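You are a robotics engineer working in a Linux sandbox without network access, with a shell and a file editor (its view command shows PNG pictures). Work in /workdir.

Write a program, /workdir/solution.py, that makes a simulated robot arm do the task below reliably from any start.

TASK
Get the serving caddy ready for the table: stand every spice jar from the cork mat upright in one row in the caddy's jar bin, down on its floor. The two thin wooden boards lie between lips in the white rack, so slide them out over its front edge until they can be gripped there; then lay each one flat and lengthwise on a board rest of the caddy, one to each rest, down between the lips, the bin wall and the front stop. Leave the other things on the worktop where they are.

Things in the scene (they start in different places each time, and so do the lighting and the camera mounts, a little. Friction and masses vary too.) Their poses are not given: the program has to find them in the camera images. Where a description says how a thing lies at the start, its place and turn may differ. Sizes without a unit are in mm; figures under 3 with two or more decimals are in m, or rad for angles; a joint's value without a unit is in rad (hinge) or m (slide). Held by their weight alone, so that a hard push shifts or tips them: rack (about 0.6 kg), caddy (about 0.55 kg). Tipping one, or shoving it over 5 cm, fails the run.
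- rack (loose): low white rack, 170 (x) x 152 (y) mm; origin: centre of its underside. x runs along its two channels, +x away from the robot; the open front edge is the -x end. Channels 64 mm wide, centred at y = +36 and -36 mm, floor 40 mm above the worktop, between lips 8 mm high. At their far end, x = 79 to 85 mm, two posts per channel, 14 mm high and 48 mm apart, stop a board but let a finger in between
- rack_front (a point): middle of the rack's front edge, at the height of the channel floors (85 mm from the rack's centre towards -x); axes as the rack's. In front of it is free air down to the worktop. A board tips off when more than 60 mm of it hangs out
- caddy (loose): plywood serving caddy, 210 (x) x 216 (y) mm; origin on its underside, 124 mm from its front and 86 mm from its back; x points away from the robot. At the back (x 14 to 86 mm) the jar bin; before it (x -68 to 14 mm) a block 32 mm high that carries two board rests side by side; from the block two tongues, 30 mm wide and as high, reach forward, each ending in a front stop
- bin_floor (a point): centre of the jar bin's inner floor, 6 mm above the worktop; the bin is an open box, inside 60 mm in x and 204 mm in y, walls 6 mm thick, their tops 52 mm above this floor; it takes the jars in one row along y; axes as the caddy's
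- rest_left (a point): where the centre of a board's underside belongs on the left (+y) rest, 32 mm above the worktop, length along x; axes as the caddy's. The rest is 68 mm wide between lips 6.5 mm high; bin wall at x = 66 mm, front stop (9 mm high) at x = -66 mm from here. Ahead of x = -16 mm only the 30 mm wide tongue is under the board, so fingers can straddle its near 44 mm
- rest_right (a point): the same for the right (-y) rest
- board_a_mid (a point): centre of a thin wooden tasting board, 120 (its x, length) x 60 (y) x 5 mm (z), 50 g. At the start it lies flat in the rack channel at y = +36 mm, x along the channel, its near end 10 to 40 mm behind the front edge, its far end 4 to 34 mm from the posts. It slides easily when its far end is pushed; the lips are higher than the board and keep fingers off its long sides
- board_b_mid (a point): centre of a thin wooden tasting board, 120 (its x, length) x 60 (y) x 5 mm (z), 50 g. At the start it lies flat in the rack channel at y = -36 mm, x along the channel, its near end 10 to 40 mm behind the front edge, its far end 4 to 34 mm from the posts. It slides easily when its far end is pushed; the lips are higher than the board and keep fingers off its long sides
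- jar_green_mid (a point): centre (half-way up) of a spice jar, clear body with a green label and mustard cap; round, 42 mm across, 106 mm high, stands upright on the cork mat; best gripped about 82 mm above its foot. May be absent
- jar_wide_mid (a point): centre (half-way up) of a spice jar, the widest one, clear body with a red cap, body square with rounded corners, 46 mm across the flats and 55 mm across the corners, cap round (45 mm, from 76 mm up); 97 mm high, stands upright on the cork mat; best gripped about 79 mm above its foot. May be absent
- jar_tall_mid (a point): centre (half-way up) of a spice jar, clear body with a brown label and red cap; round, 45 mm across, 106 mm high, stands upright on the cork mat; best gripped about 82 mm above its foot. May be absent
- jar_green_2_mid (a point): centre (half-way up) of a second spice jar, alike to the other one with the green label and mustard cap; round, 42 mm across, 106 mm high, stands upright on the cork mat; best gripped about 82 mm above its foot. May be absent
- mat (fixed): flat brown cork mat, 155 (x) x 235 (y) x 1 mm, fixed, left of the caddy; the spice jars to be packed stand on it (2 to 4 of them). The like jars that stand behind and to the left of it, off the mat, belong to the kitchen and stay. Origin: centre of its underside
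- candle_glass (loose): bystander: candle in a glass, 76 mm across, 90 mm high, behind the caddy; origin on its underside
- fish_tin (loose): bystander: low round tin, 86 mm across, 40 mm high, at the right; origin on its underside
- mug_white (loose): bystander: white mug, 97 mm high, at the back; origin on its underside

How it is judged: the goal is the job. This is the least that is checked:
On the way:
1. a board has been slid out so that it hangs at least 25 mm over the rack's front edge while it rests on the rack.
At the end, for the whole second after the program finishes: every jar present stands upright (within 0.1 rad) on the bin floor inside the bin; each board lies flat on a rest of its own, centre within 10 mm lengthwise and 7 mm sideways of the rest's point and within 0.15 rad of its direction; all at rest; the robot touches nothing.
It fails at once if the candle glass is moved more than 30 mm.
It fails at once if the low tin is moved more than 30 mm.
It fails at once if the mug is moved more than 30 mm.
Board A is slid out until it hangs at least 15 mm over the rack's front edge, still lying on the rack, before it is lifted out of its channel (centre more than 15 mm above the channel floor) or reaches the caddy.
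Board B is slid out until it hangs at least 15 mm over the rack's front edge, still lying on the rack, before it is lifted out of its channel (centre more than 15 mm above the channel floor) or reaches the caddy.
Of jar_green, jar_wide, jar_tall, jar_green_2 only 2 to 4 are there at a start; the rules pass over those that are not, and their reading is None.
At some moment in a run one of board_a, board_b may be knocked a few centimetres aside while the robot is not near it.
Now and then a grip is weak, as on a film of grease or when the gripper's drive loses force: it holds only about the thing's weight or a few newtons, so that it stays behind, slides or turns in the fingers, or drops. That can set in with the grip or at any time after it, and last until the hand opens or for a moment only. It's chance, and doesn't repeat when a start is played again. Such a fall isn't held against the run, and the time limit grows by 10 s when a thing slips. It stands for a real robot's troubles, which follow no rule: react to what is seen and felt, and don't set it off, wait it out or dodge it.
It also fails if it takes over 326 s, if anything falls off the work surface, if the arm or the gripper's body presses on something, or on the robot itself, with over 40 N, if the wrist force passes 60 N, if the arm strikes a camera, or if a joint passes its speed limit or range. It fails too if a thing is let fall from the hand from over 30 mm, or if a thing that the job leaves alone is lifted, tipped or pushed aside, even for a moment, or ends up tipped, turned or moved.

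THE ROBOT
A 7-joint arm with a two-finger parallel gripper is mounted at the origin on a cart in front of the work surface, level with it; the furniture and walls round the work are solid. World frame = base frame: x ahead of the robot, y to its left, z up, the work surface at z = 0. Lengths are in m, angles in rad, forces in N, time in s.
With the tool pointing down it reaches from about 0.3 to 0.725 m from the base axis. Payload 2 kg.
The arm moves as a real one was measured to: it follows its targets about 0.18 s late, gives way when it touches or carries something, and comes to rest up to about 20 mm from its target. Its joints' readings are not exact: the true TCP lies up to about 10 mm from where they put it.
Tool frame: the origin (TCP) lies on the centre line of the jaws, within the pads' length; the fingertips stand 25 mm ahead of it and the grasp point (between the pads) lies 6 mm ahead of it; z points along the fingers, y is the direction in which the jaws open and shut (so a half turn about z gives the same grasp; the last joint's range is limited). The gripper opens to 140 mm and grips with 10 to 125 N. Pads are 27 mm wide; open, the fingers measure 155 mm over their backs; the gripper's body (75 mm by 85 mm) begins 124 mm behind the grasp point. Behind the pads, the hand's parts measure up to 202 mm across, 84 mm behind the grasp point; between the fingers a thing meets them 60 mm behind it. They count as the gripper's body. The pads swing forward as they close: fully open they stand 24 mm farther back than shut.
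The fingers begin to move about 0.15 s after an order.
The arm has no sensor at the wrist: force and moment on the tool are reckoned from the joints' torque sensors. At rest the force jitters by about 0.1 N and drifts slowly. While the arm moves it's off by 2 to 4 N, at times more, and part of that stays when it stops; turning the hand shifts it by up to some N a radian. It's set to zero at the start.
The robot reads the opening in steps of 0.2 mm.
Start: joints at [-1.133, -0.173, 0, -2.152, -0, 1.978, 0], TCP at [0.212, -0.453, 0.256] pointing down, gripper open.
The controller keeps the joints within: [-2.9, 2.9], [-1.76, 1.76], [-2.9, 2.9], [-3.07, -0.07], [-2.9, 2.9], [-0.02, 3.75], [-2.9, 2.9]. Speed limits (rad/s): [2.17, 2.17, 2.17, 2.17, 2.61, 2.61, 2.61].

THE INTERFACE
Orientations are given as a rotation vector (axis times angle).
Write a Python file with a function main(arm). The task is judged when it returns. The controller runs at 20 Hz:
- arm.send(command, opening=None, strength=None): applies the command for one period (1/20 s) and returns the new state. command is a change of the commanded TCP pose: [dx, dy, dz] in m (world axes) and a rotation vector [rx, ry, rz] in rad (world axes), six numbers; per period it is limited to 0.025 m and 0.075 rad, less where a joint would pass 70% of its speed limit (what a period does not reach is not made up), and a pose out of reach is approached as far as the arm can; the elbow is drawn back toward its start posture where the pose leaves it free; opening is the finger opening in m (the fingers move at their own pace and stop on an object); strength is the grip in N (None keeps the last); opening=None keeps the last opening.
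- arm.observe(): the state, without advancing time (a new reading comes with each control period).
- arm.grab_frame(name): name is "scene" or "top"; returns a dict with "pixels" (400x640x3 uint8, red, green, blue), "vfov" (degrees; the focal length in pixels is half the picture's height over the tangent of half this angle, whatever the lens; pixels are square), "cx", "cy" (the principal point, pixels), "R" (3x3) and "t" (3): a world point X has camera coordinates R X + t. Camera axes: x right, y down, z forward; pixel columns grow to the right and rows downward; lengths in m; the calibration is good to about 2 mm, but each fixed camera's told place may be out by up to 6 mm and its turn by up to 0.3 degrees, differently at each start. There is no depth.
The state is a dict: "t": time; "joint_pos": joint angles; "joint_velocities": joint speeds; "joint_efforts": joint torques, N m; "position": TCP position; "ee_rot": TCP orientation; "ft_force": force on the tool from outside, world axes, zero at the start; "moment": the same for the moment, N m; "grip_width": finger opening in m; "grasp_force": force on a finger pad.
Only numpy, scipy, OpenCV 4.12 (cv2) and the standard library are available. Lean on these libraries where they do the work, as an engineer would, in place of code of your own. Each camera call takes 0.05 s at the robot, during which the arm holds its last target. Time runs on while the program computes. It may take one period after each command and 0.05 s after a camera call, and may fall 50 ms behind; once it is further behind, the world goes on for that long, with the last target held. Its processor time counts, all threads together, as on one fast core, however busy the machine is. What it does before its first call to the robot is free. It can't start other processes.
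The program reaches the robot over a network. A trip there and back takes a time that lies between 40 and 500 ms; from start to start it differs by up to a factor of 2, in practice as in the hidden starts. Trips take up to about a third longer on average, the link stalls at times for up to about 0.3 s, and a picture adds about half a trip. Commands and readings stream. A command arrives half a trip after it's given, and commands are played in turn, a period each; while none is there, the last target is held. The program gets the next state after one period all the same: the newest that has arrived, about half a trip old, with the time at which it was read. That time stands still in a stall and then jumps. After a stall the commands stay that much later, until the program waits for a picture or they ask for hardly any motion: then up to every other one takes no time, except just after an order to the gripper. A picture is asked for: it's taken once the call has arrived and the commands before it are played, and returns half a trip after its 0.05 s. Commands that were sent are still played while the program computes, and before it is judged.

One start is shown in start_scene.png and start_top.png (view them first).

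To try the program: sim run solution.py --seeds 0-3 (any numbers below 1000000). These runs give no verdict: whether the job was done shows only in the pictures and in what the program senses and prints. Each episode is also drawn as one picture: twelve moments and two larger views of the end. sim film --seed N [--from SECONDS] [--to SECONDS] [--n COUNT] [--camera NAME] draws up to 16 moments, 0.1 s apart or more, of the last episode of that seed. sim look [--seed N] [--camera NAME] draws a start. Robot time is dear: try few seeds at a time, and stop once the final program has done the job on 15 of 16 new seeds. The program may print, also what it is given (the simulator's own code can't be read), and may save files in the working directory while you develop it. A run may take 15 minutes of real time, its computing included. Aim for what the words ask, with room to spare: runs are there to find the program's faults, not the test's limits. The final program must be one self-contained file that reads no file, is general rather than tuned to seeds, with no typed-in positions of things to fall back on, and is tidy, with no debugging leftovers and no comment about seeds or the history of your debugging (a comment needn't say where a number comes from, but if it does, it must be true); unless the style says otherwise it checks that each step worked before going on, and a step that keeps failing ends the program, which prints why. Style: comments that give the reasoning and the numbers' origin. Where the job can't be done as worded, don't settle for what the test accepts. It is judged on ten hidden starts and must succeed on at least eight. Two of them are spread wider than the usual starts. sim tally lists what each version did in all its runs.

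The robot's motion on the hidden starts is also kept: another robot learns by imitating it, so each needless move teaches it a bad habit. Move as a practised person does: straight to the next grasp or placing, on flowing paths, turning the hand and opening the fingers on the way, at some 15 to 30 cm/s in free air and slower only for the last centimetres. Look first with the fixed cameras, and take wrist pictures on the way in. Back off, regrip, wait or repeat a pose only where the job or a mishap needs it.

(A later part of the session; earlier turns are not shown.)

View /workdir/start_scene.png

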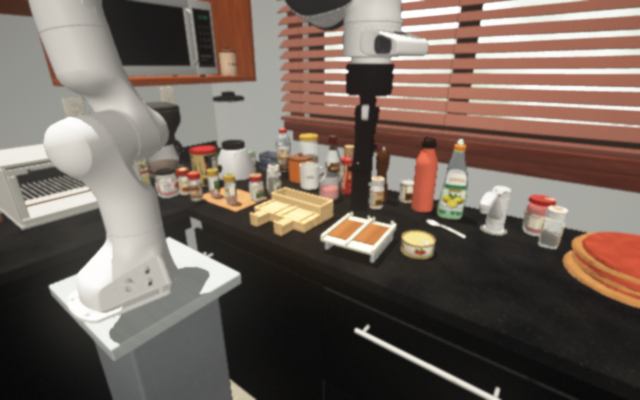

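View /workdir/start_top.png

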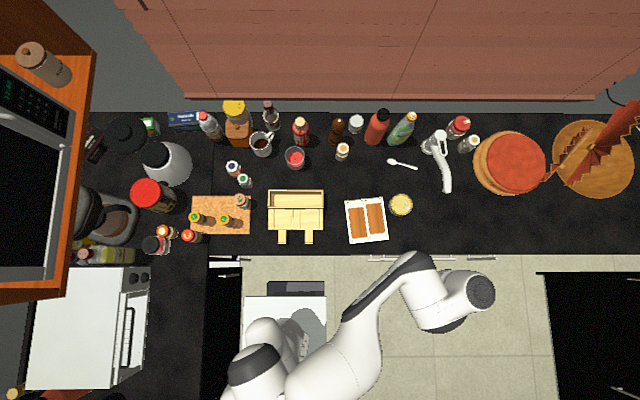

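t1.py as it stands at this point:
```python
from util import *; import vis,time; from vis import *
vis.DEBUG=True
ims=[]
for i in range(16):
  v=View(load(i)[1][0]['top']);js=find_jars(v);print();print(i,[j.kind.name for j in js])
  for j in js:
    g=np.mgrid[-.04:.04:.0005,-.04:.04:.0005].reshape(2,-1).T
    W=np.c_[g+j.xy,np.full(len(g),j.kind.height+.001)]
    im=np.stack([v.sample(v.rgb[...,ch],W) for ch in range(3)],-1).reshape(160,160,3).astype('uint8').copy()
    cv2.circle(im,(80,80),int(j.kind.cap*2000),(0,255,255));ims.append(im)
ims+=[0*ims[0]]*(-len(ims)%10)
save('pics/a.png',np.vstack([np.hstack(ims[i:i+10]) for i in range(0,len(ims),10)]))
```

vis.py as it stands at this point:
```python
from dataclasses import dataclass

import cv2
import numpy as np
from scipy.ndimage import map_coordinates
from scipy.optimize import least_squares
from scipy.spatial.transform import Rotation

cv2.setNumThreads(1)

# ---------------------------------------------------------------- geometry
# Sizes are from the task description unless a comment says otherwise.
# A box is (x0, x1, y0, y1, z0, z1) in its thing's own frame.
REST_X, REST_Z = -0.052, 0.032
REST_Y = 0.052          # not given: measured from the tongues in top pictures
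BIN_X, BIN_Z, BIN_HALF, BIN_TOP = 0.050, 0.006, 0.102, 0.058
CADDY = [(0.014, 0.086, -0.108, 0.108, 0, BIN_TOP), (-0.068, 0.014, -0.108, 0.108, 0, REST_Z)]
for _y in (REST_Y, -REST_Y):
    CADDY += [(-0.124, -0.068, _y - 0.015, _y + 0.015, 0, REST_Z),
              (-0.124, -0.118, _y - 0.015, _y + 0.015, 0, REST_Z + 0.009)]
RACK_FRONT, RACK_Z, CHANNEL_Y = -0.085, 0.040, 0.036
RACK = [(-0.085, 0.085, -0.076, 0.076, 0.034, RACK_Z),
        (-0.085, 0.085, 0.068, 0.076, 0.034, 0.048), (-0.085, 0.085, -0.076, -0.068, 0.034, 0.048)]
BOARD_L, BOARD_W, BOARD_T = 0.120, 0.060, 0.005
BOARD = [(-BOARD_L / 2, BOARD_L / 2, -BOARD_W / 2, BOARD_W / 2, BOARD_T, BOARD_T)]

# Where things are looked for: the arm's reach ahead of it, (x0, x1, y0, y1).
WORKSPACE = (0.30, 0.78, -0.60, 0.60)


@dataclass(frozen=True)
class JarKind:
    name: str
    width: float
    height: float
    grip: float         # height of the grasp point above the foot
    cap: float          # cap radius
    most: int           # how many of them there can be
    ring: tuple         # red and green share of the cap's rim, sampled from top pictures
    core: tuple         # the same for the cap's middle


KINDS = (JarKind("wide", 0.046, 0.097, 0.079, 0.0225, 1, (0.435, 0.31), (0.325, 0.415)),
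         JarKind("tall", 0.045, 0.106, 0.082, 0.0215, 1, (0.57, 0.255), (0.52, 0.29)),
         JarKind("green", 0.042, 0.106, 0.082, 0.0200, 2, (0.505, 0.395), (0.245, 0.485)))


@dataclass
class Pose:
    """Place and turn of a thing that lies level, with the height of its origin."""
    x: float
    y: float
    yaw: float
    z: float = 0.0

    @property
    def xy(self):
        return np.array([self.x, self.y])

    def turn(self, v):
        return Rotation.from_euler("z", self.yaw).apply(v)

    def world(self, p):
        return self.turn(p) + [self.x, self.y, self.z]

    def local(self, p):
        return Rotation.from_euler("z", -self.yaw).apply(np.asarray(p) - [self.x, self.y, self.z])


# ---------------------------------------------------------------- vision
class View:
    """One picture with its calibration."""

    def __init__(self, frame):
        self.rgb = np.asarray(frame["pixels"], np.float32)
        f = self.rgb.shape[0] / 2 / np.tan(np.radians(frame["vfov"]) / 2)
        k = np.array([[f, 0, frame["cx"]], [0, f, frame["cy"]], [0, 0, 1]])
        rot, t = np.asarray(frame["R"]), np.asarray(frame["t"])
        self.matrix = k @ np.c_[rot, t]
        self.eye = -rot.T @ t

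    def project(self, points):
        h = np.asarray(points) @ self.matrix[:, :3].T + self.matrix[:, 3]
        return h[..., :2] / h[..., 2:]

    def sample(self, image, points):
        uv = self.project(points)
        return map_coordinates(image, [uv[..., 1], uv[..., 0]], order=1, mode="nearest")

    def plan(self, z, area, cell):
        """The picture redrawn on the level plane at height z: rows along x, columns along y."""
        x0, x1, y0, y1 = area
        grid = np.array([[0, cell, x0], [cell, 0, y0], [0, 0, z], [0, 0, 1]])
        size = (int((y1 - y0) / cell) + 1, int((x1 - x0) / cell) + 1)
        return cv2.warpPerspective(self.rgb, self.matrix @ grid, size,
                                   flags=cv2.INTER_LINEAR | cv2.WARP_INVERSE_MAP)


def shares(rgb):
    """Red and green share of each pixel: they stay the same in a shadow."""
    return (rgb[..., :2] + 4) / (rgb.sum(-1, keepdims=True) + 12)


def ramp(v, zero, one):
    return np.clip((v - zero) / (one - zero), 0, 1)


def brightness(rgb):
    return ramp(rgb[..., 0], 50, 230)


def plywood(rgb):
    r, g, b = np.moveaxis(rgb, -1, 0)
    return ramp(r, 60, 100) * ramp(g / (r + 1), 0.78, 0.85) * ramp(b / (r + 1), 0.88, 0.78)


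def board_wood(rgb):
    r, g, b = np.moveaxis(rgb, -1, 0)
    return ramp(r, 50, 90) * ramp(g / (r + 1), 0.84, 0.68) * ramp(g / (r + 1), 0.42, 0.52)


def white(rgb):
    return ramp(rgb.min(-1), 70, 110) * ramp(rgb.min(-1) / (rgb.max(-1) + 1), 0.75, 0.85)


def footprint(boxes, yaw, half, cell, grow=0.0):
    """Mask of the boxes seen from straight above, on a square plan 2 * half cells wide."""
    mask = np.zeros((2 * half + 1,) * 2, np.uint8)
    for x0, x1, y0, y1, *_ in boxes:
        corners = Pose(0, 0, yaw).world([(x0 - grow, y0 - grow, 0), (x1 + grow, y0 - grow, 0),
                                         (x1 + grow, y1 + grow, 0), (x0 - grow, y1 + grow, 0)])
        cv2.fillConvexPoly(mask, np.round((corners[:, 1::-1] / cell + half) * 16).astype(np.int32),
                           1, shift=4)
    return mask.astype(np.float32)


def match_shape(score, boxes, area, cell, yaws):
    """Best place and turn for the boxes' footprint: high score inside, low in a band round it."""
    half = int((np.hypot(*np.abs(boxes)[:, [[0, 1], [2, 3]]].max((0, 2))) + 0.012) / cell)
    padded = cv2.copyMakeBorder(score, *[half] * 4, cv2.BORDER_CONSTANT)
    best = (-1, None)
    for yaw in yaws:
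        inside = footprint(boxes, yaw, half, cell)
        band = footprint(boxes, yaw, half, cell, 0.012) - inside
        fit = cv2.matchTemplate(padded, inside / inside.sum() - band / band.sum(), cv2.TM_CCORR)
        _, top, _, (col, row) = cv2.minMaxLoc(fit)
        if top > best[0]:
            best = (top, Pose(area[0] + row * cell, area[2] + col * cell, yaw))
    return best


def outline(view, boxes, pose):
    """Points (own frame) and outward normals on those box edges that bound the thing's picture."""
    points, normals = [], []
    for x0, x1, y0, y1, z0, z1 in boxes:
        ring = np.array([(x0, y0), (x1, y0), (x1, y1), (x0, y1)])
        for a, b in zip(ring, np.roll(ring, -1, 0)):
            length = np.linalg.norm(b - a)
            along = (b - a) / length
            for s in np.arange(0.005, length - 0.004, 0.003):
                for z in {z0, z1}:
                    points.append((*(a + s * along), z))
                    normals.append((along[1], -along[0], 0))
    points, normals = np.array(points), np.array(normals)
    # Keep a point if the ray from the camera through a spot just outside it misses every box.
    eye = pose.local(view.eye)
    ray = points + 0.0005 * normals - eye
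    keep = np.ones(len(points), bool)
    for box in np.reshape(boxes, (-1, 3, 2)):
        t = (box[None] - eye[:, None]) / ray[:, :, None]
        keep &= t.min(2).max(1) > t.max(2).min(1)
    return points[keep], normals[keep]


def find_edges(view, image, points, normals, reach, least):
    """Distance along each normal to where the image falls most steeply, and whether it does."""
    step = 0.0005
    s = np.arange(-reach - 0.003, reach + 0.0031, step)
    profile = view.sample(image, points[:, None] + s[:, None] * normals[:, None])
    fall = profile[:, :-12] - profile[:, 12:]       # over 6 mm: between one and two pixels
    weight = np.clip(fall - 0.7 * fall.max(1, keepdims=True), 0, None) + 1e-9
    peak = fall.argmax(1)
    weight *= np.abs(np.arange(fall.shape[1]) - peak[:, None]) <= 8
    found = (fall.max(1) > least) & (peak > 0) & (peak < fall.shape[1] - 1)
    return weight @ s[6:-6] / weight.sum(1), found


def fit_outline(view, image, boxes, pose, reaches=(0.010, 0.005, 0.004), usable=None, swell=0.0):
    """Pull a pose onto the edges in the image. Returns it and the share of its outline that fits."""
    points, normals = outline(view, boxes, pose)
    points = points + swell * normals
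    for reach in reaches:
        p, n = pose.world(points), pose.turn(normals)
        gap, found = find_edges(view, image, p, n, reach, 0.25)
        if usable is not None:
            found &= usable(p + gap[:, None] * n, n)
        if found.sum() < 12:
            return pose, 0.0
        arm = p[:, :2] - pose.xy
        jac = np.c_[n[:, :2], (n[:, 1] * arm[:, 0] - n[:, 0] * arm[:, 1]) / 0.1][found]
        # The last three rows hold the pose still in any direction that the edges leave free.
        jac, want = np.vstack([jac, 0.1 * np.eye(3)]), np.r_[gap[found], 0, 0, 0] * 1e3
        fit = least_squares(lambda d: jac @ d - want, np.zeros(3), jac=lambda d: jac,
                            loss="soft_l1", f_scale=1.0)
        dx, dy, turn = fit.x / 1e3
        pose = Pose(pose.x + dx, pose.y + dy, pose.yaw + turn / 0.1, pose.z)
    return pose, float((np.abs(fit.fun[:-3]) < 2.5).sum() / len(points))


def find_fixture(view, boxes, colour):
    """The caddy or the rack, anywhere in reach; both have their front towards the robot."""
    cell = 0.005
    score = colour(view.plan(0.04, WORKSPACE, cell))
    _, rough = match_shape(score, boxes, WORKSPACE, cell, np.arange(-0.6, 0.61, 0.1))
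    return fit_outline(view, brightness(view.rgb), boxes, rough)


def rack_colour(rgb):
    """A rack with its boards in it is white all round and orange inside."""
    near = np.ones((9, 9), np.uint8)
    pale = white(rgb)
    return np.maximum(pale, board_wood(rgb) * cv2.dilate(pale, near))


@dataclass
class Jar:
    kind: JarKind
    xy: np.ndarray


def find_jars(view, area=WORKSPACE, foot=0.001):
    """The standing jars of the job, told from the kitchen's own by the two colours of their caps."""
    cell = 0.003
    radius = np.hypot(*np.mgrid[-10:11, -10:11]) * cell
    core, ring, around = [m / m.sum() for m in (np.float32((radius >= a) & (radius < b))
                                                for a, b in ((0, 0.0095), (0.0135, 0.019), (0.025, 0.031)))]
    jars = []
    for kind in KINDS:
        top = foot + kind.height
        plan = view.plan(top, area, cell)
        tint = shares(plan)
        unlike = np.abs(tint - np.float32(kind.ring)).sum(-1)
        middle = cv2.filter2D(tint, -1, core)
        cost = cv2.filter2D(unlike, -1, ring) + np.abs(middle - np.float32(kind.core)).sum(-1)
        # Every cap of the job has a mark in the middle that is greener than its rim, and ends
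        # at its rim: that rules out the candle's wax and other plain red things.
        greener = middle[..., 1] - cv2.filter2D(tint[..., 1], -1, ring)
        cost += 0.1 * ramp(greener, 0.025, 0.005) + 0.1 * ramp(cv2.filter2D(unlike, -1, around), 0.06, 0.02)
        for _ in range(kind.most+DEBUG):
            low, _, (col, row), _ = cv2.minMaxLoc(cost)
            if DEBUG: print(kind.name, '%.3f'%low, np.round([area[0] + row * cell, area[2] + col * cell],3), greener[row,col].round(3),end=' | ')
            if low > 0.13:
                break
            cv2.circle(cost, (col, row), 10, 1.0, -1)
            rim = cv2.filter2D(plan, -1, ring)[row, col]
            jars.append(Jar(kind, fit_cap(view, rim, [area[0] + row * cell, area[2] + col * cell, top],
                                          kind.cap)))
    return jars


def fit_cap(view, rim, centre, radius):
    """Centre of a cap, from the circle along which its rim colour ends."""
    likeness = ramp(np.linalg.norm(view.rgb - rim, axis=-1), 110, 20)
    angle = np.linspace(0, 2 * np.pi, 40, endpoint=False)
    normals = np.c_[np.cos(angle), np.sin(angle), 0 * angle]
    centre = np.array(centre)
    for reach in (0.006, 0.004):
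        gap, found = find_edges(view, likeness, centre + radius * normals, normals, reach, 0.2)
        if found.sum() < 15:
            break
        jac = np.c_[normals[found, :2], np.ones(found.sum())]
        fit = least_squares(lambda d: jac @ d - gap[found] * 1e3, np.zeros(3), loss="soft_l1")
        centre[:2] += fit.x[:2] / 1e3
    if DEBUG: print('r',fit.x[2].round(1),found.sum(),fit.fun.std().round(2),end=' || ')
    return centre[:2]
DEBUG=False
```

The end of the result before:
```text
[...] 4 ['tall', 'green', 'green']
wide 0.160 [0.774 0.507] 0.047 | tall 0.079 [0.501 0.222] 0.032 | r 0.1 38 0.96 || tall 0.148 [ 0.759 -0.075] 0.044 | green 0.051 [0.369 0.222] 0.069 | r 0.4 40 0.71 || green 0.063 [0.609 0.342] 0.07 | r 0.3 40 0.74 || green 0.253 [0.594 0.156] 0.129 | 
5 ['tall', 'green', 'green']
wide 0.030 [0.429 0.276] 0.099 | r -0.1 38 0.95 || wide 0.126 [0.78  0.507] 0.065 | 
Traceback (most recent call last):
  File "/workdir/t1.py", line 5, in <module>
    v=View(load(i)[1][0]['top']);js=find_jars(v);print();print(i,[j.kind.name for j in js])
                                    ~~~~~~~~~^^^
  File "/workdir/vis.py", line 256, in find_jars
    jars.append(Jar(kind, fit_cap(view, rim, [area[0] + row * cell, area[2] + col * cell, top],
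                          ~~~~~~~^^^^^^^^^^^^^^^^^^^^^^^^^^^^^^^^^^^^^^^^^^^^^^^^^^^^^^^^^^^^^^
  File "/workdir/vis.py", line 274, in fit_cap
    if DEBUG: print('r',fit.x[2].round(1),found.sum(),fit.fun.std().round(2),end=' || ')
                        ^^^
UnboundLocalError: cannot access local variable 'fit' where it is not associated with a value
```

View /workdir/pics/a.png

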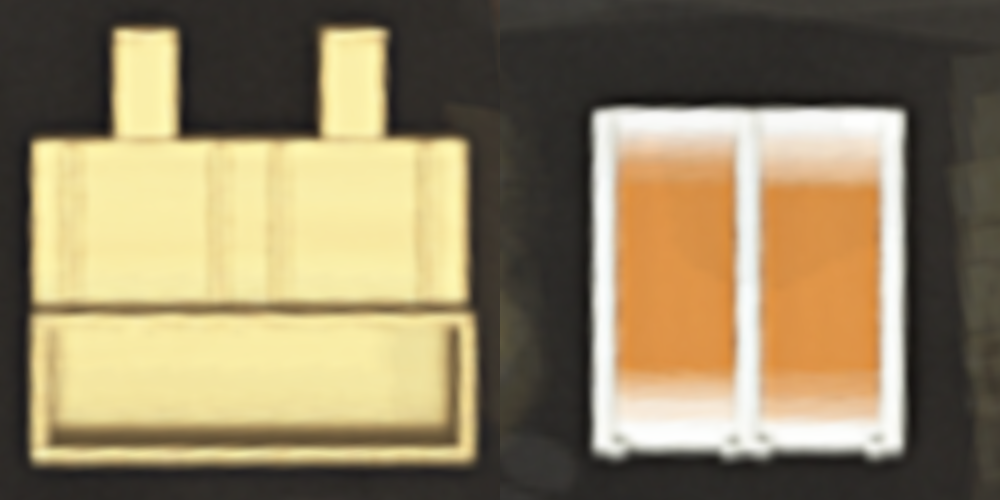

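```bash
cd /workdir; python3 - <<'E'
s=open('vis.py').read()
s=s.replace('''        for _ in range(kind.most+DEBUG):''','''        rows, cols = np.indices(cost.shape)
        cost[np.hypot(area[0] + rows * cell, area[2] + cols * cell) > REACH] = 1
        for _ in range(kind.most+DEBUG):''')
s=s.replace("# Where things are looked for","REACH = 0.74\n# Where things are looked for")
s=s.replace('''            jars.append(Jar(kind, fit_cap(view, rim, [area[0] + row * cell, area[2] + col * cell, top],
                                          kind.cap)))
''','''            xy = fit_cap(view, rim, [area[0] + row * cell, area[2] + col * cell, top], kind.cap)
            if xy is not None:
                jars.append(Jar(kind, xy))
''').replace('''< 15:
            break''','''< 16:
            return None''')
open('vis.py','w').write(s)
E
python3 t1.py
```

View /workdir/pics/a.png

```text
wide 0.041 [0.504 0.228] 0.092 | r 0.8 32 0.8 || wide 0.156 [0.324 0.6  ] 0.031 | tall 0.072 [0.51  0.384] 0.038 | r -0.1 40 0.48 || tall 0.160 [0.705 0.102] 0.023 | green 0.037 [0.513 0.114] 0.086 | r 0.6 38 0.64 || green 0.246 [0.6   0.159] 0.135 | 
0 ['wide', 'tall', 'green']
wide 0.034 [0.546 0.267] 0.108 | r -0.9 40 0.58 || wide 0.166 [0.636 0.081] 0.025 | tall 0.058 [0.384 0.27 ] 0.048 | r 0.3 40 0.58 || tall 0.187 [0.684 0.123] 0.021 | green 0.034 [0.489 0.378] 0.099 | r 0.3 40 0.89 || green 0.045 [0.456 0.261] 0.091 | r 0.6 40 0.58 || green 0.241 [0.591 0.165] 0.133 | 
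1 ['wide', 'tall', 'green', 'green']
wide 0.025 [0.402 0.15 ] 0.098 | r -0.2 33 0.74 || wide 0.167 [0.438 0.264] 0.027 | tall 0.057 [0.45  0.225] 0.038 | r 0.6 40 0.97 || tall 0.186 [0.714 0.099] 0.017 | green 0.027 [0.453 0.3  ] 0.096 | r 0.3 40 0.55 || green 0.030 [0.498 0.39 ] 0.092 | r 0.4 40 0.97 || green 0.233 [0.6   0.162] 0.14 | 
2 ['wide', 'tall', 'green', 'green']
wide 0.026 [0.369 0.258] 0.099 | r -0.7 35 0.75 || wide 0.143 [0.456 0.33 ] 0.034 | tall 0.089 [0.411 0.141] 0.048 | r 0.6 39 0.88 || tall 0.186 [ 0.675 -0.012] 0.009 | green 0.031 [0.474 0.363] 0.089 | r 0.5 40 0.76 || green 0.037 [0.531 0.21 ] 0.088 | r 0.5 40 0.94 || green 0.260 [0.594 0.156] 0.129 | 
3 ['wide', 'tall', 'green', 'green']
wide 0.168 [0.318 0.6  ] 0.033 | tall 0.090 [0.501 0.189] 0.046 | r 0.5 39 0.85 || tall 0.180 [0.684 0.033] 0.009 | green 0.051 [0.498 0.354] 0.07 | r 0.3 40 0.82 || green 0.052 [0.405 0.243] 0.073 | r 0.4 40 0.83 || green 0.239 [0.588 0.159] 0.137 | 
4 ['tall', 'green', 'green']
wide 0.163 [0.573 0.321] 0.034 | tall 0.079 [0.501 0.222] 0.032 | r 0.1 38 0.96 || tall 0.191 [ 0.678 -0.132] 0.008 | green 0.051 [0.369 0.222] 0.069 | r 0.4 40 0.71 || green 0.063 [0.609 0.342] 0.07 | r 0.3 40 0.74 || green 0.253 [0.594 0.156] 0.129 | 
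5 ['tall', 'green', 'green']
wide 0.030 [0.429 0.276] 0.099 | r -0.1 38 0.95 || wide 0.146 [0.603 0.162] 0.073 | tall 0.083 [0.399 0.15 ] 0.037 | r 0.5 40 0.65 || tall 0.183 [ 0.657 -0.009] 0.01 | green 0.036 [0.396 0.348] 0.089 | r 0.4 40 0.74 || green 0.061 [0.498 0.141] 0.078 | r 0.9 39 0.77 || green 0.276 [0.594 0.159] 0.123 | 
6 ['wide', 'tall', 'green', 'green']
wide 0.172 [0.315 0.6  ] 0.027 | tall 0.093 [0.363 0.234] 0.044 | r -0.1 40 0.52 || tall 0.211 [0.693 0.093] 0.019 | green 0.050 [0.456 0.189] 0.089 | r 0.4 40 0.66 || green 0.238 [0.594 0.159] 0.141 | 
7 ['tall', 'green']
wide 0.174 [0.3 0.6] 0.025 | tall 0.195 [ 0.66  -0.054] 0.007 | green 0.050 [0.333 0.309] 0.073 | r 0.1 40 0.65 || green 0.050 [0.477 0.192] 0.071 | r 0.1 40 0.91 || green 0.253 [0.594 0.156] 0.131 | 
8 ['green', 'green']
wide 0.161 [0.327 0.6  ] 0.036 | tall 0.061 [0.534 0.258] 0.031 | r -0.1 40 0.89 || tall 0.224 [0.399 0.438] 0.035 | green 0.040 [0.477 0.216] 0.095 | r 0.8 40 0.81 || green 0.247 [0.603 0.162] 0.131 | 
9 ['tall', 'green']
wide 0.047 [0.519 0.363] 0.096 | r -0.6 40 0.65 || wide 0.145 [0.603 0.165] 0.073 | tall 0.063 [0.504 0.102] 0.041 | r -0.1 40 0.59 || tall 0.187 [ 0.675 -0.036] 0.009 | green 0.077 [0.417 0.261] 0.081 | r 0.5 40 0.66 || green 0.289 [0.594 0.162] 0.111 | 
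10 ['wide', 'tall', 'green']
wide 0.165 [0.594 0.165] 0.068 | tall 0.059 [0.51  0.357] 0.039 | r -0.2 40 0.4 || tall 0.178 [0.72  0.105] 0.032 | green 0.034 [0.465 0.156] 0.098 | r 0.2 40 0.56 || green 0.252 [0.585 0.159] 0.129 | 
11 ['tall', 'green']
wide 0.035 [0.504 0.264] 0.103 | r 0.3 27 1.24 || wide 0.164 [0.318 0.6  ] 0.031 | tall 0.064 [0.423 0.318] 0.026 | r 0.5 38 1.27 || tall 0.215 [0.396 0.438] 0.028 | green 0.025 [0.525 0.369] 0.088 | r 0.2 40 0.59 || green 0.036 [0.393 0.222] 0.084 | r 0.1 40 0.62 || green 0.247 [0.594 0.162] 0.134 | 
12 ['wide', 'tall', 'green', 'green']
wide 0.021 [0.504 0.21 ] 0.1 | r -0.3 24 0.8 || wide 0.158 [0.3 0.6] 0.035 | tall 0.058 [0.492 0.354] 0.024 | r -0.3 40 0.82 || tall 0.178 [ 0.705 -0.033] 0.009 | green 0.060 [0.387 0.213] 0.081 | r 0.5 40 0.67 || green 0.275 [0.6   0.162] 0.119 | 
13 ['wide', 'tall', 'green']
wide 0.028 [0.585 0.267] 0.098 | r -1.0 40 0.62 || wide 0.156 [0.6   0.171] 0.074 | tall 0.063 [0.405 0.195] 0.026 | r 0.5 39 0.66 || tall 0.201 [0.714 0.12 ] 0.017 | green 0.023 [0.468 0.258] 0.09 | r 0.6 40 0.67 || green 0.030 [0.414 0.363] 0.088 | r 0.4 40 0.45 || green 0.258 [0.591 0.165] 0.129 | 
14 ['wide', 'tall', 'green', 'green']
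wide 0.142 [0.603 0.165] 0.068 | tall 0.064 [0.495 0.39 ] 0.039 | r -0.1 40 0.55 || tall 0.210 [0.687 0.009] 0.003 | green 0.080 [0.444 0.234] 0.063 | r 0.2 40 0.88 || green 0.278 [0.594 0.162] 0.122 | 
15 ['tall', 'green']
```

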